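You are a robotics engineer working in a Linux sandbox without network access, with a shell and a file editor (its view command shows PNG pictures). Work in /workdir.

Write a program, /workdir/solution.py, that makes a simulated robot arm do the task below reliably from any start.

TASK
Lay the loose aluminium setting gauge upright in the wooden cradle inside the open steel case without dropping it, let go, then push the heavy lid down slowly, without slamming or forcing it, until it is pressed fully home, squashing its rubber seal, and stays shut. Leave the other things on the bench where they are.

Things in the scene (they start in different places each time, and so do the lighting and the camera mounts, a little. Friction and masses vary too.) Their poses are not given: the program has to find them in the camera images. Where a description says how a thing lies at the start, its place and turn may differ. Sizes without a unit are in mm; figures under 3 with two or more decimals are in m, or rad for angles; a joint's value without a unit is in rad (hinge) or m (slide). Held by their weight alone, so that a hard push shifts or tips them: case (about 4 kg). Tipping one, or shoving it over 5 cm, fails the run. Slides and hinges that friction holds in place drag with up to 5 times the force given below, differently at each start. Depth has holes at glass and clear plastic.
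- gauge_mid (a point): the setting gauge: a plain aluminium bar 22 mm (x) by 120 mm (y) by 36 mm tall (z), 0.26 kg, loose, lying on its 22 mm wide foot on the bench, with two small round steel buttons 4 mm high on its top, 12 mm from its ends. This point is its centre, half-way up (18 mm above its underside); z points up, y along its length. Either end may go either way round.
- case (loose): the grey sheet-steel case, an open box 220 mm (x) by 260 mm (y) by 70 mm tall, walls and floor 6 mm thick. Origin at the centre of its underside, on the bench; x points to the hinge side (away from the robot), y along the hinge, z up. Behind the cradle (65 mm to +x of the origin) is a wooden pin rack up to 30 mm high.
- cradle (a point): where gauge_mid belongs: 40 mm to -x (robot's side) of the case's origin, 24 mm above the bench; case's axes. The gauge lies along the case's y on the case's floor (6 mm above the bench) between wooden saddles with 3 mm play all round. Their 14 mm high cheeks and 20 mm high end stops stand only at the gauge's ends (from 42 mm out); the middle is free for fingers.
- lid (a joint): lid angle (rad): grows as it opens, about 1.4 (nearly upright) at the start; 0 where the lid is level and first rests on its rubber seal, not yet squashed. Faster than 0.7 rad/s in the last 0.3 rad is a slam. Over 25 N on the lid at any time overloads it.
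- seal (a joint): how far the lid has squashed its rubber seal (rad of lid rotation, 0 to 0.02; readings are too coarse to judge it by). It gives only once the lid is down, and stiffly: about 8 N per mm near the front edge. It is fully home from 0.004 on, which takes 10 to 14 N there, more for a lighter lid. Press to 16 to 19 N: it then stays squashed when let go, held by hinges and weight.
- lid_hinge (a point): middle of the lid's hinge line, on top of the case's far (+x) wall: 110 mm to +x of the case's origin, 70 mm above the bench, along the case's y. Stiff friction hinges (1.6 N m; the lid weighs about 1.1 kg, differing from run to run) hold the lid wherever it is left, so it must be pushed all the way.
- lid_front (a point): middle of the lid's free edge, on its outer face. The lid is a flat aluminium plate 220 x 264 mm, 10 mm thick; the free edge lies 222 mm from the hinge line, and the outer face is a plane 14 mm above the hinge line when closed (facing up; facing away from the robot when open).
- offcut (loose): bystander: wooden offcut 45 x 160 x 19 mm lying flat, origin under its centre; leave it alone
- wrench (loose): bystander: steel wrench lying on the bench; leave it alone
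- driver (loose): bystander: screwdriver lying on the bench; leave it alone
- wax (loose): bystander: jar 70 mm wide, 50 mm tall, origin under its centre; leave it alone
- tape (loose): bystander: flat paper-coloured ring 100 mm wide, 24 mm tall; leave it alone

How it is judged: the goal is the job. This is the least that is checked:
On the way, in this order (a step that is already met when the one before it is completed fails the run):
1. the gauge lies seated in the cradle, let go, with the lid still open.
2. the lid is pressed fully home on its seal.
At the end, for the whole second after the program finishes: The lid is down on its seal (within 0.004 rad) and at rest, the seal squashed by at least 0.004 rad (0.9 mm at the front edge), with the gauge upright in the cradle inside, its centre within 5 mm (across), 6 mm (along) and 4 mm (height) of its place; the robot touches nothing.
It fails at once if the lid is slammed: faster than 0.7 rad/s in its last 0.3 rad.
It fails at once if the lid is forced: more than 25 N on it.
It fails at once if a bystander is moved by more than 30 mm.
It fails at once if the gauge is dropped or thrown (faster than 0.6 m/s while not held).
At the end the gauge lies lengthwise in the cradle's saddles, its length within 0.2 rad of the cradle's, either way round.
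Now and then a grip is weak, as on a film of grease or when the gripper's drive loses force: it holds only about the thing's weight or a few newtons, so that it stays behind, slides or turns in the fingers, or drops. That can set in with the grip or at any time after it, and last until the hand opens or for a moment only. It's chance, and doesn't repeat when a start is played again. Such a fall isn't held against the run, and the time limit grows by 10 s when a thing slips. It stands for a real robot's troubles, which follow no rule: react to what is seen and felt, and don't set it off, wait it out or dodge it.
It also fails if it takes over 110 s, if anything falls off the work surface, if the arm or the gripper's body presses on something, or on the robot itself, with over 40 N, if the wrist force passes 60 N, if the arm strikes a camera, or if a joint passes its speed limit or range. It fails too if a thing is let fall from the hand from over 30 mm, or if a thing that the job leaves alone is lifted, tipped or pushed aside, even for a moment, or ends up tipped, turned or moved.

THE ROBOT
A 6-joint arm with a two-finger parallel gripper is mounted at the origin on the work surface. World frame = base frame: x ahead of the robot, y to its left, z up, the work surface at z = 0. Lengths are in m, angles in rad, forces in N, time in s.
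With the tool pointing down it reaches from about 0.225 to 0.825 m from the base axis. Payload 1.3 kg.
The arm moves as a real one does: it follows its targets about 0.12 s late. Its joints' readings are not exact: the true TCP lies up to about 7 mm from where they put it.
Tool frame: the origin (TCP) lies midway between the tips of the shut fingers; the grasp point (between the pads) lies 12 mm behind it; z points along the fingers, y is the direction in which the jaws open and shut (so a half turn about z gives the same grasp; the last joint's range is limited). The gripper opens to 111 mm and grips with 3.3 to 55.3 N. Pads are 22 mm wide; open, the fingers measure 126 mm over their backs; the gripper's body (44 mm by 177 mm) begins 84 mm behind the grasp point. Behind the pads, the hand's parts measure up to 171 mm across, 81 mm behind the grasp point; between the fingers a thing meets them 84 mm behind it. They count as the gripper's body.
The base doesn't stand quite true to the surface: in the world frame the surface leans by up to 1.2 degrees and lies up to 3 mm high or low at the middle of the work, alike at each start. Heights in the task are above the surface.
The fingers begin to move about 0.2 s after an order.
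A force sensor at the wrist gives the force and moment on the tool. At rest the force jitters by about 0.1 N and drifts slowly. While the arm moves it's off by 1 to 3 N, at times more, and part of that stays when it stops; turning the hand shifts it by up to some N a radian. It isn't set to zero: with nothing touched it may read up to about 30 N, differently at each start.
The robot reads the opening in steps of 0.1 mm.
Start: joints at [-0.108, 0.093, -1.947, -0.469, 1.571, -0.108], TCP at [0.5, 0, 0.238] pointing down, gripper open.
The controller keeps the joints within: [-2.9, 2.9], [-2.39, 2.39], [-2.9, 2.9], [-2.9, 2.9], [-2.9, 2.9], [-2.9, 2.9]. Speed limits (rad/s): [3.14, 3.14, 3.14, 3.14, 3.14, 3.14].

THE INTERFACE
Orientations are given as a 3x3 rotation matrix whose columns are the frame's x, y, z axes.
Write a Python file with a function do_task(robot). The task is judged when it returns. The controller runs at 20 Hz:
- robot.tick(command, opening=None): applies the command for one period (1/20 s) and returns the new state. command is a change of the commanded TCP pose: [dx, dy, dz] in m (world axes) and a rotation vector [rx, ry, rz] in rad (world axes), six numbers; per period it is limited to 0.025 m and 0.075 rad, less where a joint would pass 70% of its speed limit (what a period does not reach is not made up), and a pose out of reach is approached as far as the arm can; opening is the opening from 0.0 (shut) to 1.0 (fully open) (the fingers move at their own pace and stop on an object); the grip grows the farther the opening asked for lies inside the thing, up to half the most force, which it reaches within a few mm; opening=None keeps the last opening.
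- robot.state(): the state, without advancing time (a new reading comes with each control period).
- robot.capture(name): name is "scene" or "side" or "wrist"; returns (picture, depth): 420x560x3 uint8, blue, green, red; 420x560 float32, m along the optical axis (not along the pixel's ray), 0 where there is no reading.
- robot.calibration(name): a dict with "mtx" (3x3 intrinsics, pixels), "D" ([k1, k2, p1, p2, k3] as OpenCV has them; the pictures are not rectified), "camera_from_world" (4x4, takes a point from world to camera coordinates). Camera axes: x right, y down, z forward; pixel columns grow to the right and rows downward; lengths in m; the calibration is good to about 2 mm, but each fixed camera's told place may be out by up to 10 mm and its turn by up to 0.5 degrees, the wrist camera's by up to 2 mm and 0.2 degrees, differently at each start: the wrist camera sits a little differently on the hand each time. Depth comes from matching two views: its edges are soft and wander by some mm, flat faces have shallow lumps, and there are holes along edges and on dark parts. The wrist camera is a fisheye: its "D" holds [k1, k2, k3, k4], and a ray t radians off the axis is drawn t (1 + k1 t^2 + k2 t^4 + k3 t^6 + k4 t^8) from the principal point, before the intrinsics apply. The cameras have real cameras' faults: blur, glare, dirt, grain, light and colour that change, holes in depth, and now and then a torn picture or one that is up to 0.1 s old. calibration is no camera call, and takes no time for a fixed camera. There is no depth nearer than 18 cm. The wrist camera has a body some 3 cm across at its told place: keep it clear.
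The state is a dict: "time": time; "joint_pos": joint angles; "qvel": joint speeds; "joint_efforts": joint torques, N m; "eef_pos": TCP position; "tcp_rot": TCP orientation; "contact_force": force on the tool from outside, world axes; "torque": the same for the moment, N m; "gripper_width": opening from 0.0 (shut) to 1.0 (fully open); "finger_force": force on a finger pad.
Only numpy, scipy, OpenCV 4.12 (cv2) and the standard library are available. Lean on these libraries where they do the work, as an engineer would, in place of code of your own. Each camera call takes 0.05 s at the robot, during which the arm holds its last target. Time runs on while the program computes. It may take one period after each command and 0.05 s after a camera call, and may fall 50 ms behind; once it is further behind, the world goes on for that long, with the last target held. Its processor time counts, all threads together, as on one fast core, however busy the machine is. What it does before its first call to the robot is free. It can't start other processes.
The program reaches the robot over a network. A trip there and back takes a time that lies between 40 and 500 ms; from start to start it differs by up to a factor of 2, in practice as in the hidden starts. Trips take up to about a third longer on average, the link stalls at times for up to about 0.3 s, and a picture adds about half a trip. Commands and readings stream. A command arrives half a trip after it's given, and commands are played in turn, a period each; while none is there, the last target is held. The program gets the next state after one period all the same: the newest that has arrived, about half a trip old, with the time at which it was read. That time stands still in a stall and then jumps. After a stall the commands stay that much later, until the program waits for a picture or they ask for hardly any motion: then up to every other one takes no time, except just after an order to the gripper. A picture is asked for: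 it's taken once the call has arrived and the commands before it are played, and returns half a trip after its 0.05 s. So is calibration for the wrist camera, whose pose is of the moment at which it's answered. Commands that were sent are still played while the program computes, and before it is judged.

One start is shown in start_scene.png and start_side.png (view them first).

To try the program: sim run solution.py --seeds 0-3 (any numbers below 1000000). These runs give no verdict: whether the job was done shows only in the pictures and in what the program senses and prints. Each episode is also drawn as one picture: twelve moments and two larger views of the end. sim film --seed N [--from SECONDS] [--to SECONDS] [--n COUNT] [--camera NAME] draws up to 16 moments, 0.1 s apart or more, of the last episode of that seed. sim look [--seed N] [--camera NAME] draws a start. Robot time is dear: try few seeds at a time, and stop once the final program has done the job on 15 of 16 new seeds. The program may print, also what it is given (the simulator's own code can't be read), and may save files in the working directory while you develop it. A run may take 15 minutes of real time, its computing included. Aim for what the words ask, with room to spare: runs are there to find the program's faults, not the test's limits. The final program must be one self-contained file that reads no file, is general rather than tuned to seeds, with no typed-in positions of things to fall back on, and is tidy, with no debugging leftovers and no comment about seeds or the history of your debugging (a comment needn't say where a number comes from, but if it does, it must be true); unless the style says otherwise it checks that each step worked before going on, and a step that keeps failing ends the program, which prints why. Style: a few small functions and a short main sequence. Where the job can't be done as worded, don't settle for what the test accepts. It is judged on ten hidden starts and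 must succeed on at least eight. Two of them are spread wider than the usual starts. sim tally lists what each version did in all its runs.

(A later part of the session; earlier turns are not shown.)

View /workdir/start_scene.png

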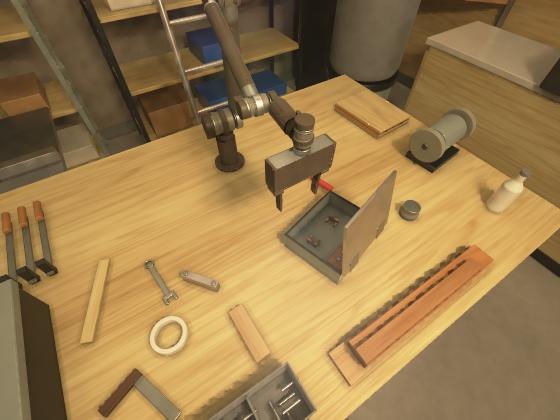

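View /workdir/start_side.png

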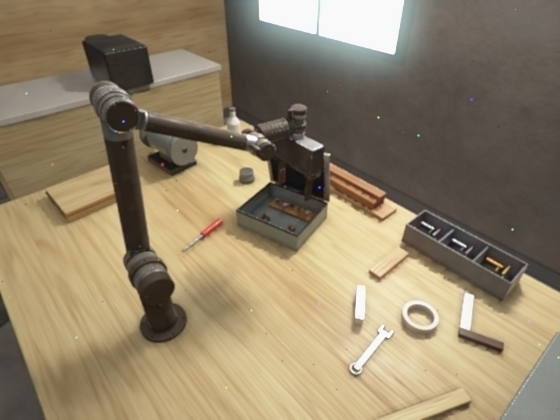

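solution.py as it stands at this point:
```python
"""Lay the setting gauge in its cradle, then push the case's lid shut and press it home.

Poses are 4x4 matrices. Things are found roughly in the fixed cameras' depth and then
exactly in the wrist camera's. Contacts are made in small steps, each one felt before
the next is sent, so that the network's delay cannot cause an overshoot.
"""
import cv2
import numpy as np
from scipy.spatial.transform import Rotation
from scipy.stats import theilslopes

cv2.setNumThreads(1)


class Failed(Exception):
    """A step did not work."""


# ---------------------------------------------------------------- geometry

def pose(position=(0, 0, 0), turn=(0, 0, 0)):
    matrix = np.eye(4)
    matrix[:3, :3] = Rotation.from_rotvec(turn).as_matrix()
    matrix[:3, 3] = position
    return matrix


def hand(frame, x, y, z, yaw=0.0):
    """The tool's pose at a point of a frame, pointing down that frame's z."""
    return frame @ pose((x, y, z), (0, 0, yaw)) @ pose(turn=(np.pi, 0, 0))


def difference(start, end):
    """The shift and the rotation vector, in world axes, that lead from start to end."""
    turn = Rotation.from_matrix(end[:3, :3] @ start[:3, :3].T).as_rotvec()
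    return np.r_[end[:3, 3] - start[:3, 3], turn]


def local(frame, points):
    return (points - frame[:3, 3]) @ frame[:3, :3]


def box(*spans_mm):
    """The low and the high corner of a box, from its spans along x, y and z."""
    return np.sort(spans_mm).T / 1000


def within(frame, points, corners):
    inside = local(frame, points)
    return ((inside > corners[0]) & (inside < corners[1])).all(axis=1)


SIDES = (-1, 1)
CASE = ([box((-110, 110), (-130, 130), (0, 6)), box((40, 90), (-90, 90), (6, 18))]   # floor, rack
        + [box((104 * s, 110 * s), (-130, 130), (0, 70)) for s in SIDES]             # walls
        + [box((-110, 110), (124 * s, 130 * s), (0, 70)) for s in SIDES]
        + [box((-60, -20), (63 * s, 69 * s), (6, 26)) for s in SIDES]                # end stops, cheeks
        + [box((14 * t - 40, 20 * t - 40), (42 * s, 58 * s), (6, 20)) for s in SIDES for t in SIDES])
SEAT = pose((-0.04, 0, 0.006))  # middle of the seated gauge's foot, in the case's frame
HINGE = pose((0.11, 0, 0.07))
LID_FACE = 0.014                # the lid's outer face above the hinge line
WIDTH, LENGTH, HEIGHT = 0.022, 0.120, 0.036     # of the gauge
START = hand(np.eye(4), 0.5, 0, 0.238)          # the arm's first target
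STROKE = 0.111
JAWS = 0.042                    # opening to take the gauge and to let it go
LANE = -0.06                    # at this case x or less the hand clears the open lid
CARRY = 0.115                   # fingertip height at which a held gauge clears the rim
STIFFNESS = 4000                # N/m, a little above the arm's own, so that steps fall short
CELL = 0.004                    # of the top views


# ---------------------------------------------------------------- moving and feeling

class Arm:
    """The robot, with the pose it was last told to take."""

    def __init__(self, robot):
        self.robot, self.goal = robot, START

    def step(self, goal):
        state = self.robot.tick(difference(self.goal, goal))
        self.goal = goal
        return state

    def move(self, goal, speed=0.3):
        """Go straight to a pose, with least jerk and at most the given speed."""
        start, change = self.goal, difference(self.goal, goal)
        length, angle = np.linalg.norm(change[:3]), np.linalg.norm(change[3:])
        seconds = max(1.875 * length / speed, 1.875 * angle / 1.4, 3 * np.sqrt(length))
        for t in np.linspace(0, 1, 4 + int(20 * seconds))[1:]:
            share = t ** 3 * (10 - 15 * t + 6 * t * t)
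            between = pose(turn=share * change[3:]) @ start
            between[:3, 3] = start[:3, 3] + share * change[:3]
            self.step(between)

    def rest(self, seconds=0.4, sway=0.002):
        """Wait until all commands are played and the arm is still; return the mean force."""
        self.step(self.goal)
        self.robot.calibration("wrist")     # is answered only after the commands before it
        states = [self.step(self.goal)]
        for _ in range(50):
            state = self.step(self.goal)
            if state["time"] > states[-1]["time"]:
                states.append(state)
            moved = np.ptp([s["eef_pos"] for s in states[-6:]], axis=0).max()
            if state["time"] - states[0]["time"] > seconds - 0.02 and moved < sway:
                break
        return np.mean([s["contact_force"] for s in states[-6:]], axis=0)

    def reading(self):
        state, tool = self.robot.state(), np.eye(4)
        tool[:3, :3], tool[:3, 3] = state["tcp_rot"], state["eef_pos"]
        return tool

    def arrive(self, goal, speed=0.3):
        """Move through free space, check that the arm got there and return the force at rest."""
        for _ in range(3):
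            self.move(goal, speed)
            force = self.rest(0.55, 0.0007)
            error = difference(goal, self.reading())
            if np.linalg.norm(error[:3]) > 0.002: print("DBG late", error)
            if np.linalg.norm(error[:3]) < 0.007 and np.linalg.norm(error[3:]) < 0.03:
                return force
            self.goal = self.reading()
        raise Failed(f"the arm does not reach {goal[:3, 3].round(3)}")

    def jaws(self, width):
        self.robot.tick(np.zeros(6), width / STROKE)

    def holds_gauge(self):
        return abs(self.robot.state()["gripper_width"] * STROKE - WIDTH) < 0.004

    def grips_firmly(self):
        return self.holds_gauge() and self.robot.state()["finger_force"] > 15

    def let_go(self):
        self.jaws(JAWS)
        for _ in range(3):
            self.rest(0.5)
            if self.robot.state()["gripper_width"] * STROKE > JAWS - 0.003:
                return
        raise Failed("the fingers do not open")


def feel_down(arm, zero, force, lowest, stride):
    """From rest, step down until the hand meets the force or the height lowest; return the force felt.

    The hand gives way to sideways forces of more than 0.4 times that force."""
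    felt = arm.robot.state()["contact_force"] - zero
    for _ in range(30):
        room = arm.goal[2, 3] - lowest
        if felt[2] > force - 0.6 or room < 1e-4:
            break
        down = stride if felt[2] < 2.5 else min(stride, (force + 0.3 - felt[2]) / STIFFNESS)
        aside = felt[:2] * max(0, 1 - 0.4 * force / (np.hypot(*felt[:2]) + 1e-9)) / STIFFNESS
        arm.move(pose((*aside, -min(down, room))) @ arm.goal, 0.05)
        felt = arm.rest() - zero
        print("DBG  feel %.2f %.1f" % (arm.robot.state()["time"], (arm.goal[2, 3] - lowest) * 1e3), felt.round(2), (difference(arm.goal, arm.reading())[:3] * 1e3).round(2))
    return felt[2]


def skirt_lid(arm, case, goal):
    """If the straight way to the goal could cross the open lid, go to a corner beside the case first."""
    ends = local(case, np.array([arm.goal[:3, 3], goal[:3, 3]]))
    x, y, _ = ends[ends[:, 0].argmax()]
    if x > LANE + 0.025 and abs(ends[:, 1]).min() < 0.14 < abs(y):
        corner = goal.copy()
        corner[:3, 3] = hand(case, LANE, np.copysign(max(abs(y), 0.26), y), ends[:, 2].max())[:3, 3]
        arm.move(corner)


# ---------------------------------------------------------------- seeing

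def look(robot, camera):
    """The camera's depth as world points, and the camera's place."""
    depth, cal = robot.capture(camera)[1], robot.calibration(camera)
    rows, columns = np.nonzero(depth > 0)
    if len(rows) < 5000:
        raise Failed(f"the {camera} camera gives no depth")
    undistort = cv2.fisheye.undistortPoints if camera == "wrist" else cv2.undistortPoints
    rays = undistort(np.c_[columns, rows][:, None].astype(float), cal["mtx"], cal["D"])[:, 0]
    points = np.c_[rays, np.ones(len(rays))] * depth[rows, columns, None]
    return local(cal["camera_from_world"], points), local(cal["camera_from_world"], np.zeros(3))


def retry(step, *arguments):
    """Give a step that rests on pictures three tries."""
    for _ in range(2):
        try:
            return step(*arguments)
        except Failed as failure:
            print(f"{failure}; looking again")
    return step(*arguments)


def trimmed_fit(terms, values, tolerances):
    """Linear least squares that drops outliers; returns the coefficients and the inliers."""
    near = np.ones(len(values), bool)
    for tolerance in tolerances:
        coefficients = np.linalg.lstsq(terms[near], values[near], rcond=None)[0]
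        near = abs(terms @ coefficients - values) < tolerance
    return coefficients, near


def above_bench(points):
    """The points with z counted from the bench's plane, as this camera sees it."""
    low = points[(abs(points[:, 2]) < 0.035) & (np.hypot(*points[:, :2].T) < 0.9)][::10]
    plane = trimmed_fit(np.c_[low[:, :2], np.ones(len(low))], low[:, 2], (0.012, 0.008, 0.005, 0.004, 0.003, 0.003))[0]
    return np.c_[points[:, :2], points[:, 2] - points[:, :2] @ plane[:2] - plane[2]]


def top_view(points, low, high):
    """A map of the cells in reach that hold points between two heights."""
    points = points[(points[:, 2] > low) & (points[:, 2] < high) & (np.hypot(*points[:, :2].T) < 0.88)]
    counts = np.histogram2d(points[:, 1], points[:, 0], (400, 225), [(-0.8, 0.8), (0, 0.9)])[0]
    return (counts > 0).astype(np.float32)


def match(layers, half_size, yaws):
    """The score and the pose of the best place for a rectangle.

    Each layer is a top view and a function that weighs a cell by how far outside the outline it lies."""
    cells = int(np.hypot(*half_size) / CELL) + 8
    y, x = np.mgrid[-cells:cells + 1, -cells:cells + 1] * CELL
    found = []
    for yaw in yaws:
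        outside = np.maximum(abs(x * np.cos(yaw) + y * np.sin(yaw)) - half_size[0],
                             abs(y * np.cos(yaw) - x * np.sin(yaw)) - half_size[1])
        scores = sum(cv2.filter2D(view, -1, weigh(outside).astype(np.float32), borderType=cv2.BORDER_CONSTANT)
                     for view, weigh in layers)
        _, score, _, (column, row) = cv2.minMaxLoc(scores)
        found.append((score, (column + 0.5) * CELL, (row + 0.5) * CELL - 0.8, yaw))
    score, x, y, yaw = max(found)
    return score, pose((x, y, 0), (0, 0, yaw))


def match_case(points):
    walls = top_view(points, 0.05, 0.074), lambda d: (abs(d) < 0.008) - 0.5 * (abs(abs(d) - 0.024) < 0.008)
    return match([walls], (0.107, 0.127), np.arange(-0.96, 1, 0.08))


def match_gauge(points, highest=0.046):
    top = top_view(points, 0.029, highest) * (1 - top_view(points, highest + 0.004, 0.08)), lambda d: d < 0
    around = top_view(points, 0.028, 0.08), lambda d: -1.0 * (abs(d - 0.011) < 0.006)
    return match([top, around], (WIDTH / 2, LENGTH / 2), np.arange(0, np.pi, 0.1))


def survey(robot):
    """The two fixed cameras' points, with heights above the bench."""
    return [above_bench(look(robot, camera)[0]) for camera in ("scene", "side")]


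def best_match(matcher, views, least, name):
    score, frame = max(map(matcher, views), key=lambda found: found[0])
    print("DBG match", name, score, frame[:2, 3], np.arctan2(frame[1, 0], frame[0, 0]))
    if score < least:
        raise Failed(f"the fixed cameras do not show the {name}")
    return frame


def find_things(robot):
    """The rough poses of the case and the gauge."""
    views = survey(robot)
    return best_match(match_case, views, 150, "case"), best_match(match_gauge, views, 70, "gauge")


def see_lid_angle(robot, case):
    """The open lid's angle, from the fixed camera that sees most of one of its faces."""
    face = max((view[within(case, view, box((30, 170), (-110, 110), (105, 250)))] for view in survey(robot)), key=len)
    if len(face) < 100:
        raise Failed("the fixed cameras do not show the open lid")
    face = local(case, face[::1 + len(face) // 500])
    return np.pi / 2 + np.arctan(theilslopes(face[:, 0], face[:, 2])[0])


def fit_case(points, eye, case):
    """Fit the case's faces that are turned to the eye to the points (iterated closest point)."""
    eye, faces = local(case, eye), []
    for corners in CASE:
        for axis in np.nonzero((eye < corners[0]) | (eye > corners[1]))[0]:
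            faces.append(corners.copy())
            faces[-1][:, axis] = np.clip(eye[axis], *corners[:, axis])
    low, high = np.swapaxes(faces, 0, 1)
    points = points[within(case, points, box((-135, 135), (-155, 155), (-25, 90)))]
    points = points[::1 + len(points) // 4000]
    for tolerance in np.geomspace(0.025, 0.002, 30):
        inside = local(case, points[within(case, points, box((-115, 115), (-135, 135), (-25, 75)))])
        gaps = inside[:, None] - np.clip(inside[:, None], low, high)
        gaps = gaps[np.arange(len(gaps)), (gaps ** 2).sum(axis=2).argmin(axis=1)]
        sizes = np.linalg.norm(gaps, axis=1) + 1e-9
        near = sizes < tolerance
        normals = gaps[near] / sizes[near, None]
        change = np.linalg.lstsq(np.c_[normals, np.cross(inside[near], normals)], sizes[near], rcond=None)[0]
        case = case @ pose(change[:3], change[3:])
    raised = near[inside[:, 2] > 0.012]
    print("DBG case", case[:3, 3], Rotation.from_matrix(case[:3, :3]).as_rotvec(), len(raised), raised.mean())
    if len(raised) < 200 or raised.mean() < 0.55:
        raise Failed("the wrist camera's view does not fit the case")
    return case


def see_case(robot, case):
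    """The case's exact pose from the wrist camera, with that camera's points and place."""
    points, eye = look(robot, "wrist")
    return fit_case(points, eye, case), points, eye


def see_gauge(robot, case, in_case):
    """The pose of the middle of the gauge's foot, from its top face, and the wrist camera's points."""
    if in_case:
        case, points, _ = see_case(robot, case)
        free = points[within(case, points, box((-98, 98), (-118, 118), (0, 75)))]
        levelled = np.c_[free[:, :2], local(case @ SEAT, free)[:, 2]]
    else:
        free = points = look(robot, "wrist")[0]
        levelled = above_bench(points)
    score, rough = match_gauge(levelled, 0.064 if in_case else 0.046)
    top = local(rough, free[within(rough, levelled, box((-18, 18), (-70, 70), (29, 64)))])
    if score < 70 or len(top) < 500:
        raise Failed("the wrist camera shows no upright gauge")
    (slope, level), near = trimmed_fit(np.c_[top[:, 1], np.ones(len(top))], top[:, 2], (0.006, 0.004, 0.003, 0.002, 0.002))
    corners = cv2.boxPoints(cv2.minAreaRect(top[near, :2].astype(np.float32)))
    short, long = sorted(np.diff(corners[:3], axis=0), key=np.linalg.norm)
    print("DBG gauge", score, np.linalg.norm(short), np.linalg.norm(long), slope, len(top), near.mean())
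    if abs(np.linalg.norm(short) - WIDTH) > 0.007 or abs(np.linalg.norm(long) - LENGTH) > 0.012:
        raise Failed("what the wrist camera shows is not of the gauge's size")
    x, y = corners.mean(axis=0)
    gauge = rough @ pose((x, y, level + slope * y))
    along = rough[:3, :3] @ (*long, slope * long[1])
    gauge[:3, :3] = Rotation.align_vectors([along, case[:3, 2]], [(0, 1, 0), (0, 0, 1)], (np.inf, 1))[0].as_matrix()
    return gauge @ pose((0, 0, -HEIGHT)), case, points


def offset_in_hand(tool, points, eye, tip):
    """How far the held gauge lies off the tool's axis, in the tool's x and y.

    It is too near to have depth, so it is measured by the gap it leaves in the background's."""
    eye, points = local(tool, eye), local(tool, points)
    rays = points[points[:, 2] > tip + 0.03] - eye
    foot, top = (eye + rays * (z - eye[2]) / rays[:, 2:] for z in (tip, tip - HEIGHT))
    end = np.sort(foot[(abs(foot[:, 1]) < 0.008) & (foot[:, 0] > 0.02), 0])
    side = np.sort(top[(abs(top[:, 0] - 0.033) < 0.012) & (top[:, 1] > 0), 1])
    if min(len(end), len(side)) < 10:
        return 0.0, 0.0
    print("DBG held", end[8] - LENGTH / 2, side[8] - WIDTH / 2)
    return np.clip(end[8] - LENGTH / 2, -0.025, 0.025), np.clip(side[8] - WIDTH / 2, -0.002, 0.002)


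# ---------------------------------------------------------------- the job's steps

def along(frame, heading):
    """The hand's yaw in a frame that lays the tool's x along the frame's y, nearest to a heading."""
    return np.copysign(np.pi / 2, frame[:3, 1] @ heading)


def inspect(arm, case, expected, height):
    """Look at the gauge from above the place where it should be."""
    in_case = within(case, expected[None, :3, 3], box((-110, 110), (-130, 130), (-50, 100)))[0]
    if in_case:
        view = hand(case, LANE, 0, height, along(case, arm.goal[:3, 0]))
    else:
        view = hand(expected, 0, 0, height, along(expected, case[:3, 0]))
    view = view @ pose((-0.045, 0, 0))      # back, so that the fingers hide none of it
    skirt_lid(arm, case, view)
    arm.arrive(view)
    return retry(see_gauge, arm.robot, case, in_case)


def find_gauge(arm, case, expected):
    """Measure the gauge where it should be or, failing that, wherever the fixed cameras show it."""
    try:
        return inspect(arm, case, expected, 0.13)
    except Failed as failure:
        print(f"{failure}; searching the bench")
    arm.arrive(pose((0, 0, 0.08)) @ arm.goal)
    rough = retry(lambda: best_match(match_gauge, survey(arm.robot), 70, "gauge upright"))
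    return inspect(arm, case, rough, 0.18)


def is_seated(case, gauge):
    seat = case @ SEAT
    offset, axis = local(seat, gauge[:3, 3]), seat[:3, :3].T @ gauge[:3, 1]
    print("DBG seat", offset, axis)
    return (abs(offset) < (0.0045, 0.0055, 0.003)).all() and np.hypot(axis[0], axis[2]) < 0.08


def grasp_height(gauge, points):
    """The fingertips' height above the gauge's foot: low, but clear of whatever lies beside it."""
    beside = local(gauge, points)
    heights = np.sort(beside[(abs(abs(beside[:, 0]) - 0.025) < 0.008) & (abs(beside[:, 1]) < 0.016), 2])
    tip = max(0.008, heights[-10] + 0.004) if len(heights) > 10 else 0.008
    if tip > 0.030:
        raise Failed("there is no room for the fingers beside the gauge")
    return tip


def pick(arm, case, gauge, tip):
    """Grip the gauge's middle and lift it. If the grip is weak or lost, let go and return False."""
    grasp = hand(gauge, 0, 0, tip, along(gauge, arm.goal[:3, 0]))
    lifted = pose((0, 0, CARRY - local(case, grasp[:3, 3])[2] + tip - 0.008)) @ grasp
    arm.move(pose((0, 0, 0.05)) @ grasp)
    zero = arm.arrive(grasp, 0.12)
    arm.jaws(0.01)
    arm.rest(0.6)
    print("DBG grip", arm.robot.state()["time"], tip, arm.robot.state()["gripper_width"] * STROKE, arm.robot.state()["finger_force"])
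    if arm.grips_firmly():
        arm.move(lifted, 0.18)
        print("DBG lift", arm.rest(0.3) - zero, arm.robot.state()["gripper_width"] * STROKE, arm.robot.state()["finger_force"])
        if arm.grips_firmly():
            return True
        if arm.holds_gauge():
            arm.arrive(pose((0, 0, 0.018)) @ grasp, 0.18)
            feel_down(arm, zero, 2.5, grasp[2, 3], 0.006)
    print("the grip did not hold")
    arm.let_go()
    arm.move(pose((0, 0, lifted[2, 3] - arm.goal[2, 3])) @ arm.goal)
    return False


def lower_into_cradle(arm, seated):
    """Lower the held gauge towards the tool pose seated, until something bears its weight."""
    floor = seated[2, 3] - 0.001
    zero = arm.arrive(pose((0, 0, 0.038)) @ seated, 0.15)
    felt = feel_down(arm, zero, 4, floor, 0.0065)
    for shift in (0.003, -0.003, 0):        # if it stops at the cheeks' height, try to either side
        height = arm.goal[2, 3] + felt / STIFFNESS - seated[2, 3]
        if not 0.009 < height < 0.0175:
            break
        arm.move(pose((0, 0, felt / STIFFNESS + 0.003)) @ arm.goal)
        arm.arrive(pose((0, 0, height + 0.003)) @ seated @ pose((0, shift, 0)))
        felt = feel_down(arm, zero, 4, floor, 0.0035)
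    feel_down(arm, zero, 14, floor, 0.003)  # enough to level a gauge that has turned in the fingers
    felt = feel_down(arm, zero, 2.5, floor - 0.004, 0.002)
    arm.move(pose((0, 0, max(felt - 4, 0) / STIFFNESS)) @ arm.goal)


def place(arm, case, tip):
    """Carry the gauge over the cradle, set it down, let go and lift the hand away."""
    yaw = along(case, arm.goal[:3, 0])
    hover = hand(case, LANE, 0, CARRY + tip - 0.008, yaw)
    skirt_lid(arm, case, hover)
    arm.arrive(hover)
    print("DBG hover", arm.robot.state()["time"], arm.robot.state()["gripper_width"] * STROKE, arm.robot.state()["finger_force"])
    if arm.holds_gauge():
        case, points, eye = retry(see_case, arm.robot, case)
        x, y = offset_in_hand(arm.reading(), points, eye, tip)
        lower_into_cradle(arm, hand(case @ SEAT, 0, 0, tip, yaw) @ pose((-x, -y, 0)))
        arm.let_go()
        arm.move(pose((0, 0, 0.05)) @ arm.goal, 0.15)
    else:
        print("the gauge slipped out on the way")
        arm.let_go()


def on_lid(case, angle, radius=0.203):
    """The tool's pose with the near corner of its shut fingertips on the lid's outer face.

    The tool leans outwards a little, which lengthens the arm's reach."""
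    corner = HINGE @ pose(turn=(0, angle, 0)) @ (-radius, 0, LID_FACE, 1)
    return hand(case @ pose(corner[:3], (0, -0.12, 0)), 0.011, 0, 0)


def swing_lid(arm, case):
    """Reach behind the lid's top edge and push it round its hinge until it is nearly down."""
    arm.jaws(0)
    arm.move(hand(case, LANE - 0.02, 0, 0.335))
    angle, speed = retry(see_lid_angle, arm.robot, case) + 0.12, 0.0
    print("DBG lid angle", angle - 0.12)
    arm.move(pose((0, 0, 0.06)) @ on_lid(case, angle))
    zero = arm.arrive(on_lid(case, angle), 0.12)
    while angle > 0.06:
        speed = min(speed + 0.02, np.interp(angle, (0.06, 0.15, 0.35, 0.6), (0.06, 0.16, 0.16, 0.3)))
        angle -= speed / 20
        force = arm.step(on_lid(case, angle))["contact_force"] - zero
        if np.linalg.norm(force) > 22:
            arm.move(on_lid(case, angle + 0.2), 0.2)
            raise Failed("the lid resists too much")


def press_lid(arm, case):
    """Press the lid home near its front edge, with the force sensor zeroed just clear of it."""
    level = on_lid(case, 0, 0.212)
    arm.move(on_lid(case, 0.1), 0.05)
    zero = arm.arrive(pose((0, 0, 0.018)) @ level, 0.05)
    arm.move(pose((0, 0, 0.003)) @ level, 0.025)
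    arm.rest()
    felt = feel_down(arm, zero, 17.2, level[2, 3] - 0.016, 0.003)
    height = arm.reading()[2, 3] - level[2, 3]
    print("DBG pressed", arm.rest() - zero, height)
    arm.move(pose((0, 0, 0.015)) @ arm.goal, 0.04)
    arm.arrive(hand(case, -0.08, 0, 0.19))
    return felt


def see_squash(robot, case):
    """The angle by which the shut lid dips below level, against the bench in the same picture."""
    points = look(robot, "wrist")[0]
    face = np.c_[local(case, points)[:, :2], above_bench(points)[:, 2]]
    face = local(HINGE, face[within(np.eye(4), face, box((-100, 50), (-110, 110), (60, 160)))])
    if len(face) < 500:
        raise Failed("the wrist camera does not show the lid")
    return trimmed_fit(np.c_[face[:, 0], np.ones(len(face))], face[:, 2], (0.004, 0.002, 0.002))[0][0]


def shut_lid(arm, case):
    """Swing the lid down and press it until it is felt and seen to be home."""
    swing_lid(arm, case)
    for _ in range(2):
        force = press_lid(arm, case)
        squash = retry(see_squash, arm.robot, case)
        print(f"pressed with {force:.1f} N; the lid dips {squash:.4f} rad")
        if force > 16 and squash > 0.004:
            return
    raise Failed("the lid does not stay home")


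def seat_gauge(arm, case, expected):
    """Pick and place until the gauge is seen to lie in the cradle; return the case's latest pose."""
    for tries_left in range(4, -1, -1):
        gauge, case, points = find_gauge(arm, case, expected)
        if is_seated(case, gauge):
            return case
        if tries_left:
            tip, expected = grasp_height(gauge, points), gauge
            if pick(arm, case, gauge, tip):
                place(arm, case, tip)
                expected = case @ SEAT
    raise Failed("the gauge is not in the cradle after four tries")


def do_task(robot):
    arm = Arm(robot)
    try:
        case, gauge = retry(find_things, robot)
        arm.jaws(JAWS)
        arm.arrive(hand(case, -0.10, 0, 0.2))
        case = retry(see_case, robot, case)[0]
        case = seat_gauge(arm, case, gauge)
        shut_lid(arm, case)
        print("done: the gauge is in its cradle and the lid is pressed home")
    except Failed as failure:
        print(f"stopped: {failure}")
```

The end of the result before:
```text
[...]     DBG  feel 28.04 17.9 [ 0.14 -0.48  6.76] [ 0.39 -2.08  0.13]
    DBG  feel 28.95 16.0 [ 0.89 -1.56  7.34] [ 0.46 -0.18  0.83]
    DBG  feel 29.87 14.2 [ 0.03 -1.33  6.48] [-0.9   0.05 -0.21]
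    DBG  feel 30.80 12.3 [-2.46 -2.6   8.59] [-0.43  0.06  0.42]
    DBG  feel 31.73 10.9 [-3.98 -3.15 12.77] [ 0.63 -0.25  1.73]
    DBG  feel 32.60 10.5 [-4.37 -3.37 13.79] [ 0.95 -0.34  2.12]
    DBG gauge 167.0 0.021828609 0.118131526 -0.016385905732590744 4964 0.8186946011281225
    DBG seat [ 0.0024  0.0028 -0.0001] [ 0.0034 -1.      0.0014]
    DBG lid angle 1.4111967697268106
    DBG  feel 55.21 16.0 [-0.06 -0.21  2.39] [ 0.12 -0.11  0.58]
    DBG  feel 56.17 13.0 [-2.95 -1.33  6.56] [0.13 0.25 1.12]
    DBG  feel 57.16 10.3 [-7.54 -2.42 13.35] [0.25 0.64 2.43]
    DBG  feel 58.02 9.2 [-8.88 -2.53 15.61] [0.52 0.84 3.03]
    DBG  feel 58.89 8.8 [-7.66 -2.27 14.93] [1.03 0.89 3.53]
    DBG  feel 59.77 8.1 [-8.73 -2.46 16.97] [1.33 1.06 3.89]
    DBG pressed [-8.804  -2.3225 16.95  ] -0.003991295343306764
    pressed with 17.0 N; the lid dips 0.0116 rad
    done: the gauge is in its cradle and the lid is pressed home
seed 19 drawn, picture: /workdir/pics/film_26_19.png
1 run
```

```bash
cd /workdir; cp solution.py dbg_solution.py; python3 - <<'E'
s=open('solution.py').read()
def rep(a,b):
    global s
    assert s.count(a)==1,a
    s=s.replace(a,b)
def between(a,b,new):
    global s
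    i=s.index(a);j=s.index(b,i);s=s[:i]+new+s[j:]
rep('''        print("DBG lift", arm.rest(0.3) - zero, arm.robot.state()["gripper_width"] * STROKE, arm.robot.state()["finger_force"])
''','        arm.rest(0.3)\n')
rep('''    height = arm.reading()[2, 3] - level[2, 3]
''','')
s=''.join(l for l in s.splitlines(True) if 'DBG' not in l)
rep('''        start, change = self.goal, difference(self.goal, goal)
''','''        start, change = self.goal, difference(self.goal, goal)
        turn = np.arctan2(goal[1, 0], goal[0, 0]) - np.arctan2(start[1, 0], start[0, 0])
        if abs(turn - change[5]) > np.pi:   # the short way round would overwind the last joint
            change[3:] *= 1 - 2 * np.pi / np.linalg.norm(change[3:])
''')
between("def inspect(","def find_gauge",'''def inspect(arm, case, expected, higher=0.0):
    """Look down on the place where the gauge should be, from far enough back that the fingers hide none of it."""
    in_case = within(case, expected[None, :3, 3], box((-110, 110), (-130, 130), (-50, 100)))[0]
    if in_case:
        view = hand(case, LANE, 0, 0.13 + higher, along(case, arm.goal[:3, 0])) @ pose((-0.045, 0, 0))
    else:
        outwards = case[:3, 0] + expected[:3, 3] / np.linalg.norm(expected[:3, 3])
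        view = hand(expected, 0, 0, 0.23 + higher, along(expected, outwards)) @ pose((-0.02, 0, 0))
    skirt_lid(arm, case, view)
    arm.arrive(view)
    return retry(see_gauge, arm.robot, case, in_case)


''')
rep("return inspect(arm, case, expected, 0.13)","return inspect(arm, case, expected)")
rep("return inspect(arm, case, rough, 0.18)","return inspect(arm, case, rough, 0.04)")
between("def is_seated","def grasp_height",'''def is_seated(case, gauge):
    seat = case @ SEAT
    offset, axis = local(seat, gauge[:3, 3]), seat[:3, :3].T @ gauge[:3, 1]
    askew = np.arcsin(min(np.hypot(axis[0], axis[2]), 1))
    print(f"the gauge lies {(offset * 1000).round(1)} mm and {askew:.3f} rad from its seat")
    return (abs(offset) < (0.0045, 0.0055, 0.003)).all() and askew < 0.08


''')
rep('''"""The pose of the middle of the gauge's foot, from its top face, and the wrist camera's points."""''',
'''"""From the wrist camera: the pose of the middle of the gauge's foot, the case's pose and the points."""''')
rep('''    (slope, level), near = trimmed_fit(np.c_[top[:, 1], np.ones(len(top))], top[:, 2], (0.006, 0.004, 0.003, 0.002, 0.002))''',
'''    terms = np.c_[top[:, 1], np.ones(len(top))]
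    (slope, level), near = trimmed_fit(terms, top[:, 2], (0.006, 0.004, 0.003, 0.002, 0.002))''')
rep('''    plane = trimmed_fit(np.c_[low[:, :2], np.ones(len(low))], low[:, 2], (0.012, 0.008, 0.005, 0.004, 0.003, 0.003))[0]''',
'''    terms = np.c_[low[:, :2], np.ones(len(low))]
    plane = trimmed_fit(terms, low[:, 2], (0.012, 0.008, 0.005, 0.004, 0.003, 0.003))[0]''')
rep('''CELL = 0.004 ''','''TIP = 0.008                     # usual height of the fingertips above the gauge's foot
CELL = 0.004 ''')
rep("tip = max(0.008, heights[-10] + 0.004) if len(heights) > 10 else 0.008","tip = max(TIP, heights[-10] + 0.004) if len(heights) > 10 else TIP")
rep("CARRY = 0.115                   # fingertip height at which a held gauge clears the rim","CARRY = 0.107                   # height of the carried gauge's foot, well above the case's rim")
rep("CARRY - local(case, grasp[:3, 3])[2] + tip - 0.008)","CARRY - local(case, gauge[:3, 3])[2])")
rep("CARRY + tip - 0.008","CARRY + tip")
rep("def best_match(matcher, views, least, name):\n",'def best_match(matcher, views, least, name):\n    """A thing\'s rough pose from the view that shows it best."""\n')
rep('''"""Press the lid home near its front edge, with the force sensor zeroed just clear of it."""''','''"""Press the lid near its front edge, with the force zeroed just clear of it; return the force reached."""''')
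rep('''    for _ in range(2):
        force = press_lid''','''    for _ in range(2):
        force = press_lid''')
open('solution.py','w').write(s)
E
cat solution.py; md5sum solution.py; sim run solution.py --seeds 1000-1003
```

```text
"""Lay the setting gauge in its cradle, then push the case's lid shut and press it home.

Poses are 4x4 matrices. Things are found roughly in the fixed cameras' depth and then
exactly in the wrist camera's. Contacts are made in small steps, each one felt before
the next is sent, so that the network's delay cannot cause an overshoot.
"""
import cv2
import numpy as np
from scipy.spatial.transform import Rotation
from scipy.stats import theilslopes

cv2.setNumThreads(1)


class Failed(Exception):
    """A step did not work."""


# ---------------------------------------------------------------- geometry

def pose(position=(0, 0, 0), turn=(0, 0, 0)):
    matrix = np.eye(4)
    matrix[:3, :3] = Rotation.from_rotvec(turn).as_matrix()
    matrix[:3, 3] = position
    return matrix


def hand(frame, x, y, z, yaw=0.0):
    """The tool's pose at a point of a frame, pointing down that frame's z."""
    return frame @ pose((x, y, z), (0, 0, yaw)) @ pose(turn=(np.pi, 0, 0))


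def difference(start, end):
    """The shift and the rotation vector, in world axes, that lead from start to end."""
    turn = Rotation.from_matrix(end[:3, :3] @ start[:3, :3].T).as_rotvec()
    return np.r_[end[:3, 3] - start[:3, 3], turn]


def local(frame, points):
    return (points - frame[:3, 3]) @ frame[:3, :3]


def box(*spans_mm):
    """The low and the high corner of a box, from its spans along x, y and z."""
    return np.sort(spans_mm).T / 1000


def within(frame, points, corners):
    inside = local(frame, points)
    return ((inside > corners[0]) & (inside < corners[1])).all(axis=1)


SIDES = (-1, 1)
CASE = ([box((-110, 110), (-130, 130), (0, 6)), box((40, 90), (-90, 90), (6, 18))]   # floor, rack
        + [box((104 * s, 110 * s), (-130, 130), (0, 70)) for s in SIDES]             # walls
        + [box((-110, 110), (124 * s, 130 * s), (0, 70)) for s in SIDES]
        + [box((-60, -20), (63 * s, 69 * s), (6, 26)) for s in SIDES]                # end stops, cheeks
        + [box((14 * t - 40, 20 * t - 40), (42 * s, 58 * s), (6, 20)) for s in SIDES for t in SIDES])
SEAT = pose((-0.04, 0, 0.006))  # middle of the seated gauge's foot, in the case's frame
HINGE = pose((0.11, 0, 0.07))
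LID_FACE = 0.014                # the lid's outer face above the hinge line
WIDTH, LENGTH, HEIGHT = 0.022, 0.120, 0.036     # of the gauge
START = hand(np.eye(4), 0.5, 0, 0.238)          # the arm's first target
STROKE = 0.111
JAWS = 0.042                    # opening to take the gauge and to let it go
LANE = -0.06                    # at this case x or less the hand clears the open lid
CARRY = 0.107                   # height of the carried gauge's foot, well above the case's rim
STIFFNESS = 4000                # N/m, a little above the arm's own, so that steps fall short
TIP = 0.008                     # usual height of the fingertips above the gauge's foot
CELL = 0.004                    # of the top views


# ---------------------------------------------------------------- moving and feeling

class Arm:
    """The robot, with the pose it was last told to take."""

    def __init__(self, robot):
        self.robot, self.goal = robot, START

    def step(self, goal):
        state = self.robot.tick(difference(self.goal, goal))
        self.goal = goal
        return state

    def move(self, goal, speed=0.3):
        """Go straight to a pose, with least jerk and at most the given speed."""
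        start, change = self.goal, difference(self.goal, goal)
        turn = np.arctan2(goal[1, 0], goal[0, 0]) - np.arctan2(start[1, 0], start[0, 0])
        if abs(turn - change[5]) > np.pi:   # the short way round would overwind the last joint
            change[3:] *= 1 - 2 * np.pi / np.linalg.norm(change[3:])
        length, angle = np.linalg.norm(change[:3]), np.linalg.norm(change[3:])
        seconds = max(1.875 * length / speed, 1.875 * angle / 1.4, 3 * np.sqrt(length))
        for t in np.linspace(0, 1, 4 + int(20 * seconds))[1:]:
            share = t ** 3 * (10 - 15 * t + 6 * t * t)
            between = pose(turn=share * change[3:]) @ start
            between[:3, 3] = start[:3, 3] + share * change[:3]
            self.step(between)

    def rest(self, seconds=0.4, sway=0.002):
        """Wait until all commands are played and the arm is still; return the mean force."""
        self.step(self.goal)
        self.robot.calibration("wrist")     # is answered only after the commands before it
        states = [self.step(self.goal)]
        for _ in range(50):
            state = self.step(self.goal)
            if state["time"] > states[-1]["time"]:
                states.append(state)
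            moved = np.ptp([s["eef_pos"] for s in states[-6:]], axis=0).max()
            if state["time"] - states[0]["time"] > seconds - 0.02 and moved < sway:
                break
        return np.mean([s["contact_force"] for s in states[-6:]], axis=0)

    def reading(self):
        state, tool = self.robot.state(), np.eye(4)
        tool[:3, :3], tool[:3, 3] = state["tcp_rot"], state["eef_pos"]
        return tool

    def arrive(self, goal, speed=0.3):
        """Move through free space, check that the arm got there and return the force at rest."""
        for _ in range(3):
            self.move(goal, speed)
            force = self.rest(0.55, 0.0007)
            error = difference(goal, self.reading())
            if np.linalg.norm(error[:3]) < 0.007 and np.linalg.norm(error[3:]) < 0.03:
                return force
            self.goal = self.reading()
        raise Failed(f"the arm does not reach {goal[:3, 3].round(3)}")

    def jaws(self, width):
        self.robot.tick(np.zeros(6), width / STROKE)

    def holds_gauge(self):
        return abs(self.robot.state()["gripper_width"] * STROKE - WIDTH) < 0.004

    def grips_firmly(self):
        return self.holds_gauge() and self.robot.state()["finger_force"] > 15

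    def let_go(self):
        self.jaws(JAWS)
        for _ in range(3):
            self.rest(0.5)
            if self.robot.state()["gripper_width"] * STROKE > JAWS - 0.003:
                return
        raise Failed("the fingers do not open")


def feel_down(arm, zero, force, lowest, stride):
    """From rest, step down until the hand meets the force or the height lowest; return the force felt.

    The hand gives way to sideways forces of more than 0.4 times that force."""
    felt = arm.robot.state()["contact_force"] - zero
    for _ in range(30):
        room = arm.goal[2, 3] - lowest
        if felt[2] > force - 0.6 or room < 1e-4:
            break
        down = stride if felt[2] < 2.5 else min(stride, (force + 0.3 - felt[2]) / STIFFNESS)
        aside = felt[:2] * max(0, 1 - 0.4 * force / (np.hypot(*felt[:2]) + 1e-9)) / STIFFNESS
        arm.move(pose((*aside, -min(down, room))) @ arm.goal, 0.05)
        felt = arm.rest() - zero
    return felt[2]


def skirt_lid(arm, case, goal):
    """If the straight way to the goal could cross the open lid, go to a corner beside the case first."""
    ends = local(case, np.array([arm.goal[:3, 3], goal[:3, 3]]))
    x, y, _ = ends[ends[:, 0].argmax()]
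    if x > LANE + 0.025 and abs(ends[:, 1]).min() < 0.14 < abs(y):
        corner = goal.copy()
        corner[:3, 3] = hand(case, LANE, np.copysign(max(abs(y), 0.26), y), ends[:, 2].max())[:3, 3]
        arm.move(corner)


# ---------------------------------------------------------------- seeing

def look(robot, camera):
    """The camera's depth as world points, and the camera's place."""
    depth, cal = robot.capture(camera)[1], robot.calibration(camera)
    rows, columns = np.nonzero(depth > 0)
    if len(rows) < 5000:
        raise Failed(f"the {camera} camera gives no depth")
    undistort = cv2.fisheye.undistortPoints if camera == "wrist" else cv2.undistortPoints
    rays = undistort(np.c_[columns, rows][:, None].astype(float), cal["mtx"], cal["D"])[:, 0]
    points = np.c_[rays, np.ones(len(rays))] * depth[rows, columns, None]
    return local(cal["camera_from_world"], points), local(cal["camera_from_world"], np.zeros(3))


def retry(step, *arguments):
    """Give a step that rests on pictures three tries."""
    for _ in range(2):
        try:
            return step(*arguments)
        except Failed as failure:
            print(f"{failure}; looking again")
    return step(*arguments)


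def trimmed_fit(terms, values, tolerances):
    """Linear least squares that drops outliers; returns the coefficients and the inliers."""
    near = np.ones(len(values), bool)
    for tolerance in tolerances:
        coefficients = np.linalg.lstsq(terms[near], values[near], rcond=None)[0]
        near = abs(terms @ coefficients - values) < tolerance
    return coefficients, near


def above_bench(points):
    """The points with z counted from the bench's plane, as this camera sees it."""
    low = points[(abs(points[:, 2]) < 0.035) & (np.hypot(*points[:, :2].T) < 0.9)][::10]
    terms = np.c_[low[:, :2], np.ones(len(low))]
    plane = trimmed_fit(terms, low[:, 2], (0.012, 0.008, 0.005, 0.004, 0.003, 0.003))[0]
    return np.c_[points[:, :2], points[:, 2] - points[:, :2] @ plane[:2] - plane[2]]


def top_view(points, low, high):
    """A map of the cells in reach that hold points between two heights."""
    points = points[(points[:, 2] > low) & (points[:, 2] < high) & (np.hypot(*points[:, :2].T) < 0.88)]
    counts = np.histogram2d(points[:, 1], points[:, 0], (400, 225), [(-0.8, 0.8), (0, 0.9)])[0]
    return (counts > 0).astype(np.float32)


def match(layers, half_size, yaws):
    """The score and the pose of the best place for a rectangle.

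    Each layer is a top view and a function that weighs a cell by how far outside the outline it lies."""
    cells = int(np.hypot(*half_size) / CELL) + 8
    y, x = np.mgrid[-cells:cells + 1, -cells:cells + 1] * CELL
    found = []
    for yaw in yaws:
        outside = np.maximum(abs(x * np.cos(yaw) + y * np.sin(yaw)) - half_size[0],
                             abs(y * np.cos(yaw) - x * np.sin(yaw)) - half_size[1])
        scores = sum(cv2.filter2D(view, -1, weigh(outside).astype(np.float32), borderType=cv2.BORDER_CONSTANT)
                     for view, weigh in layers)
        _, score, _, (column, row) = cv2.minMaxLoc(scores)
        found.append((score, (column + 0.5) * CELL, (row + 0.5) * CELL - 0.8, yaw))
    score, x, y, yaw = max(found)
    return score, pose((x, y, 0), (0, 0, yaw))


def match_case(points):
    walls = top_view(points, 0.05, 0.074), lambda d: (abs(d) < 0.008) - 0.5 * (abs(abs(d) - 0.024) < 0.008)
    return match([walls], (0.107, 0.127), np.arange(-0.96, 1, 0.08))


def match_gauge(points, highest=0.046):
    top = top_view(points, 0.029, highest) * (1 - top_view(points, highest + 0.004, 0.08)), lambda d: d < 0
    around = top_view(points, 0.028, 0.08), lambda d: -1.0 * (abs(d - 0.011) < 0.006)
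    return match([top, around], (WIDTH / 2, LENGTH / 2), np.arange(0, np.pi, 0.1))


def survey(robot):
    """The two fixed cameras' points, with heights above the bench."""
    return [above_bench(look(robot, camera)[0]) for camera in ("scene", "side")]


def best_match(matcher, views, least, name):
    """A thing's rough pose from the view that shows it best."""
    score, frame = max(map(matcher, views), key=lambda found: found[0])
    if score < least:
        raise Failed(f"the fixed cameras do not show the {name}")
    return frame


def find_things(robot):
    """The rough poses of the case and the gauge."""
    views = survey(robot)
    return best_match(match_case, views, 150, "case"), best_match(match_gauge, views, 70, "gauge")


def see_lid_angle(robot, case):
    """The open lid's angle, from the fixed camera that sees most of one of its faces."""
    face = max((view[within(case, view, box((30, 170), (-110, 110), (105, 250)))] for view in survey(robot)), key=len)
    if len(face) < 100:
        raise Failed("the fixed cameras do not show the open lid")
    face = local(case, face[::1 + len(face) // 500])
    return np.pi / 2 + np.arctan(theilslopes(face[:, 0], face[:, 2])[0])


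def fit_case(points, eye, case):
    """Fit the case's faces that are turned to the eye to the points (iterated closest point)."""
    eye, faces = local(case, eye), []
    for corners in CASE:
        for axis in np.nonzero((eye < corners[0]) | (eye > corners[1]))[0]:
            faces.append(corners.copy())
            faces[-1][:, axis] = np.clip(eye[axis], *corners[:, axis])
    low, high = np.swapaxes(faces, 0, 1)
    points = points[within(case, points, box((-135, 135), (-155, 155), (-25, 90)))]
    points = points[::1 + len(points) // 4000]
    for tolerance in np.geomspace(0.025, 0.002, 30):
        inside = local(case, points[within(case, points, box((-115, 115), (-135, 135), (-25, 75)))])
        gaps = inside[:, None] - np.clip(inside[:, None], low, high)
        gaps = gaps[np.arange(len(gaps)), (gaps ** 2).sum(axis=2).argmin(axis=1)]
        sizes = np.linalg.norm(gaps, axis=1) + 1e-9
        near = sizes < tolerance
        normals = gaps[near] / sizes[near, None]
        change = np.linalg.lstsq(np.c_[normals, np.cross(inside[near], normals)], sizes[near], rcond=None)[0]
        case = case @ pose(change[:3], change[3:])
    raised = near[inside[:, 2] > 0.012]
    if len(raised) < 200 or raised.mean() < 0.55:
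        raise Failed("the wrist camera's view does not fit the case")
    return case


def see_case(robot, case):
    """The case's exact pose from the wrist camera, with that camera's points and place."""
    points, eye = look(robot, "wrist")
    return fit_case(points, eye, case), points, eye


def see_gauge(robot, case, in_case):
    """From the wrist camera: the pose of the middle of the gauge's foot, the case's pose and the points."""
    if in_case:
        case, points, _ = see_case(robot, case)
        free = points[within(case, points, box((-98, 98), (-118, 118), (0, 75)))]
        levelled = np.c_[free[:, :2], local(case @ SEAT, free)[:, 2]]
    else:
        free = points = look(robot, "wrist")[0]
        levelled = above_bench(points)
    score, rough = match_gauge(levelled, 0.064 if in_case else 0.046)
    top = local(rough, free[within(rough, levelled, box((-18, 18), (-70, 70), (29, 64)))])
    if score < 70 or len(top) < 500:
        raise Failed("the wrist camera shows no upright gauge")
    terms = np.c_[top[:, 1], np.ones(len(top))]
    (slope, level), near = trimmed_fit(terms, top[:, 2], (0.006, 0.004, 0.003, 0.002, 0.002))
    corners = cv2.boxPoints(cv2.minAreaRect(top[near, :2].astype(np.float32)))
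    short, long = sorted(np.diff(corners[:3], axis=0), key=np.linalg.norm)
    if abs(np.linalg.norm(short) - WIDTH) > 0.007 or abs(np.linalg.norm(long) - LENGTH) > 0.012:
        raise Failed("what the wrist camera shows is not of the gauge's size")
    x, y = corners.mean(axis=0)
    gauge = rough @ pose((x, y, level + slope * y))
    along = rough[:3, :3] @ (*long, slope * long[1])
    gauge[:3, :3] = Rotation.align_vectors([along, case[:3, 2]], [(0, 1, 0), (0, 0, 1)], (np.inf, 1))[0].as_matrix()
    return gauge @ pose((0, 0, -HEIGHT)), case, points


def offset_in_hand(tool, points, eye, tip):
    """How far the held gauge lies off the tool's axis, in the tool's x and y.

    It is too near to have depth, so it is measured by the gap it leaves in the background's."""
    eye, points = local(tool, eye), local(tool, points)
    rays = points[points[:, 2] > tip + 0.03] - eye
    foot, top = (eye + rays * (z - eye[2]) / rays[:, 2:] for z in (tip, tip - HEIGHT))
    end = np.sort(foot[(abs(foot[:, 1]) < 0.008) & (foot[:, 0] > 0.02), 0])
    side = np.sort(top[(abs(top[:, 0] - 0.033) < 0.012) & (top[:, 1] > 0), 1])
    if min(len(end), len(side)) < 10:
        return 0.0, 0.0
    return np.clip(end[8] - LENGTH / 2, -0.025, 0.025), np.clip(side[8] - WIDTH / 2, -0.002, 0.002)


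# ---------------------------------------------------------------- the job's steps

def along(frame, heading):
    """The hand's yaw in a frame that lays the tool's x along the frame's y, nearest to a heading."""
    return np.copysign(np.pi / 2, frame[:3, 1] @ heading)


def inspect(arm, case, expected, higher=0.0):
    """Look down on the place where the gauge should be, from far enough back that the fingers hide none of it."""
    in_case = within(case, expected[None, :3, 3], box((-110, 110), (-130, 130), (-50, 100)))[0]
    if in_case:
        view = hand(case, LANE, 0, 0.13 + higher, along(case, arm.goal[:3, 0])) @ pose((-0.045, 0, 0))
    else:
        outwards = case[:3, 0] + expected[:3, 3] / np.linalg.norm(expected[:3, 3])
        view = hand(expected, 0, 0, 0.23 + higher, along(expected, outwards)) @ pose((-0.02, 0, 0))
    skirt_lid(arm, case, view)
    arm.arrive(view)
    return retry(see_gauge, arm.robot, case, in_case)


def find_gauge(arm, case, expected):
    """Measure the gauge where it should be or, failing that, wherever the fixed cameras show it."""
    try:
        return inspect(arm, case, expected)
    except Failed as failure:
        print(f"{failure}; searching the bench")
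    arm.arrive(pose((0, 0, 0.08)) @ arm.goal)
    rough = retry(lambda: best_match(match_gauge, survey(arm.robot), 70, "gauge upright"))
    return inspect(arm, case, rough, 0.04)


def is_seated(case, gauge):
    seat = case @ SEAT
    offset, axis = local(seat, gauge[:3, 3]), seat[:3, :3].T @ gauge[:3, 1]
    askew = np.arcsin(min(np.hypot(axis[0], axis[2]), 1))
    print(f"the gauge lies {(offset * 1000).round(1)} mm and {askew:.3f} rad from its seat")
    return (abs(offset) < (0.0045, 0.0055, 0.003)).all() and askew < 0.08


def grasp_height(gauge, points):
    """The fingertips' height above the gauge's foot: low, but clear of whatever lies beside it."""
    beside = local(gauge, points)
    heights = np.sort(beside[(abs(abs(beside[:, 0]) - 0.025) < 0.008) & (abs(beside[:, 1]) < 0.016), 2])
    tip = max(TIP, heights[-10] + 0.004) if len(heights) > 10 else TIP
    if tip > 0.030:
        raise Failed("there is no room for the fingers beside the gauge")
    return tip


def pick(arm, case, gauge, tip):
    """Grip the gauge's middle and lift it. If the grip is weak or lost, let go and return False."""
    grasp = hand(gauge, 0, 0, tip, along(gauge, arm.goal[:3, 0]))
    lifted = pose((0, 0, CARRY - local(case, gauge[:3, 3])[2])) @ grasp
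    arm.move(pose((0, 0, 0.05)) @ grasp)
    zero = arm.arrive(grasp, 0.12)
    arm.jaws(0.01)
    arm.rest(0.6)
    if arm.grips_firmly():
        arm.move(lifted, 0.18)
        arm.rest(0.3)
        if arm.grips_firmly():
            return True
        if arm.holds_gauge():
            arm.arrive(pose((0, 0, 0.018)) @ grasp, 0.18)
            feel_down(arm, zero, 2.5, grasp[2, 3], 0.006)
    print("the grip did not hold")
    arm.let_go()
    arm.move(pose((0, 0, lifted[2, 3] - arm.goal[2, 3])) @ arm.goal)
    return False


def lower_into_cradle(arm, seated):
    """Lower the held gauge towards the tool pose seated, until something bears its weight."""
    floor = seated[2, 3] - 0.001
    zero = arm.arrive(pose((0, 0, 0.038)) @ seated, 0.15)
    felt = feel_down(arm, zero, 4, floor, 0.0065)
    for shift in (0.003, -0.003, 0):        # if it stops at the cheeks' height, try to either side
        height = arm.goal[2, 3] + felt / STIFFNESS - seated[2, 3]
        if not 0.009 < height < 0.0175:
            break
        arm.move(pose((0, 0, felt / STIFFNESS + 0.003)) @ arm.goal)
        arm.arrive(pose((0, 0, height + 0.003)) @ seated @ pose((0, shift, 0)))
        felt = feel_down(arm, zero, 4, floor, 0.0035)
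    feel_down(arm, zero, 14, floor, 0.003)  # enough to level a gauge that has turned in the fingers
    felt = feel_down(arm, zero, 2.5, floor - 0.004, 0.002)
    arm.move(pose((0, 0, max(felt - 4, 0) / STIFFNESS)) @ arm.goal)


def place(arm, case, tip):
    """Carry the gauge over the cradle, set it down, let go and lift the hand away."""
    yaw = along(case, arm.goal[:3, 0])
    hover = hand(case, LANE, 0, CARRY + tip, yaw)
    skirt_lid(arm, case, hover)
    arm.arrive(hover)
    if arm.holds_gauge():
        case, points, eye = retry(see_case, arm.robot, case)
        x, y = offset_in_hand(arm.reading(), points, eye, tip)
        lower_into_cradle(arm, hand(case @ SEAT, 0, 0, tip, yaw) @ pose((-x, -y, 0)))
        arm.let_go()
        arm.move(pose((0, 0, 0.05)) @ arm.goal, 0.15)
    else:
        print("the gauge slipped out on the way")
        arm.let_go()


def on_lid(case, angle, radius=0.203):
    """The tool's pose with the near corner of its shut fingertips on the lid's outer face.

    The tool leans outwards a little, which lengthens the arm's reach."""
    corner = HINGE @ pose(turn=(0, angle, 0)) @ (-radius, 0, LID_FACE, 1)
    return hand(case @ pose(corner[:3], (0, -0.12, 0)), 0.011, 0, 0)


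def swing_lid(arm, case):
    """Reach behind the lid's top edge and push it round its hinge until it is nearly down."""
    arm.jaws(0)
    arm.move(hand(case, LANE - 0.02, 0, 0.335))
    angle, speed = retry(see_lid_angle, arm.robot, case) + 0.12, 0.0
    arm.move(pose((0, 0, 0.06)) @ on_lid(case, angle))
    zero = arm.arrive(on_lid(case, angle), 0.12)
    while angle > 0.06:
        speed = min(speed + 0.02, np.interp(angle, (0.06, 0.15, 0.35, 0.6), (0.06, 0.16, 0.16, 0.3)))
        angle -= speed / 20
        force = arm.step(on_lid(case, angle))["contact_force"] - zero
        if np.linalg.norm(force) > 22:
            arm.move(on_lid(case, angle + 0.2), 0.2)
            raise Failed("the lid resists too much")


def press_lid(arm, case):
    """Press the lid near its front edge, with the force zeroed just clear of it; return the force reached."""
    level = on_lid(case, 0, 0.212)
    arm.move(on_lid(case, 0.1), 0.05)
    zero = arm.arrive(pose((0, 0, 0.018)) @ level, 0.05)
    arm.move(pose((0, 0, 0.003)) @ level, 0.025)
    arm.rest()
    felt = feel_down(arm, zero, 17.2, level[2, 3] - 0.016, 0.003)
    arm.move(pose((0, 0, 0.015)) @ arm.goal, 0.04)
    arm.arrive(hand(case, -0.08, 0, 0.19))
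    return felt


def see_squash(robot, case):
    """The angle by which the shut lid dips below level, against the bench in the same picture."""
    points = look(robot, "wrist")[0]
    face = np.c_[local(case, points)[:, :2], above_bench(points)[:, 2]]
    face = local(HINGE, face[within(np.eye(4), face, box((-100, 50), (-110, 110), (60, 160)))])
    if len(face) < 500:
        raise Failed("the wrist camera does not show the lid")
    return trimmed_fit(np.c_[face[:, 0], np.ones(len(face))], face[:, 2], (0.004, 0.002, 0.002))[0][0]


def shut_lid(arm, case):
    """Swing the lid down and press it until it is felt and seen to be home."""
    swing_lid(arm, case)
    for _ in range(2):
        force = press_lid(arm, case)
        squash = retry(see_squash, arm.robot, case)
        print(f"pressed with {force:.1f} N; the lid dips {squash:.4f} rad")
        if force > 16 and squash > 0.004:
            return
    raise Failed("the lid does not stay home")


def seat_gauge(arm, case, expected):
    """Pick and place until the gauge is seen to lie in the cradle; return the case's latest pose."""
    for tries_left in range(4, -1, -1):
        gauge, case, points = find_gauge(arm, case, expected)
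        if is_seated(case, gauge):
            return case
        if tries_left:
            tip, expected = grasp_height(gauge, points), gauge
            if pick(arm, case, gauge, tip):
                place(arm, case, tip)
                expected = case @ SEAT
    raise Failed("the gauge is not in the cradle after four tries")


def do_task(robot):
    arm = Arm(robot)
    try:
        case, gauge = retry(find_things, robot)
        arm.jaws(JAWS)
        arm.arrive(hand(case, -0.10, 0, 0.2))
        case = retry(see_case, robot, case)[0]
        case = seat_gauge(arm, case, gauge)
        shut_lid(arm, case)
        print("done: the gauge is in its cradle and the lid is pressed home")
    except Failed as failure:
        print(f"stopped: {failure}")
7fe9abf232997c44e2569709b4f61c36  solution.py
seed 1000: ran (56.53 s, 1.28 s of it while the program computed)
  peaks (forces smoothed over 0.04 s; joint_speed as a share of its limit): {'wrist_N': 19.14, 'joint_speed': 0.48}
  printed:
    the gauge lies [ -53.9 -339.3   -3.8] mm and 0.464 rad from its seat
    the gauge lies [ 2.   0.4 -0.1] mm and 0.005 rad from its seat
    pressed with 17.9 N; the lid dips 0.0121 rad
    done: the gauge is in its cradle and the lid is pressed home
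seed 1001: ran (54.99 s, 1.23 s of it while the program computed)
  peaks (forces smoothed over 0.04 s; joint_speed as a share of its limit): {'wrist_N': 19.48, 'joint_speed': 0.45}
  printed:
    the gauge lies [ -74.9 -265.6   -6. ] mm and 0.419 rad from its seat
    the gauge lies [ 1.4  0.  -0.1] mm and 0.006 rad from its seat
    pressed with 18.1 N; the lid dips 0.0116 rad
    done: the gauge is in its cradle and the lid is pressed home
seed 1002: ran (58.08 s, 1.27 s of it while the program computed)
  peaks (forces smoothed over 0.04 s; joint_speed as a share of its limit): {'wrist_N': 19.71, 'joint_speed': 0.46}
  printed:
    the gauge lies [ 106.4 -335.6   -5.6] mm and 0.118 rad from its seat
    the gauge lies [ 1.5 -0.8  0. ] mm and 0.003 rad from its seat
    pressed with 17.9 N; the lid dips 0.0116 rad
    done: the gauge is in its cradle and the lid is pressed home
seed 1003: ran (59.84 s, 1.57 s of it while the program computed)
  peaks (forces smoothed over 0.04 s; joint_speed as a share of its limit): {'wrist_N': 19.74, 'joint_speed': 0.46}
  printed:
    the gauge lies [ -57.2 -384.4   -3.6] mm and 0.453 rad from its seat
    the gauge lies [ 1.8 -0.5  0. ] mm and 0.006 rad from its seat
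    pressed with 18.3 N; the lid dips 0.0133 rad
    done: the gauge is in its cradle and the lid is pressed home
seed 1000 drawn, picture: /workdir/pics/film_30_1000.png
seed 1001 drawn, picture: /workdir/pics/film_30_1001.png
seed 1002 drawn, picture: /workdir/pics/film_30_1002.png
seed 1003 drawn, picture: /workdir/pics/film_30_1003.png
4 run
```

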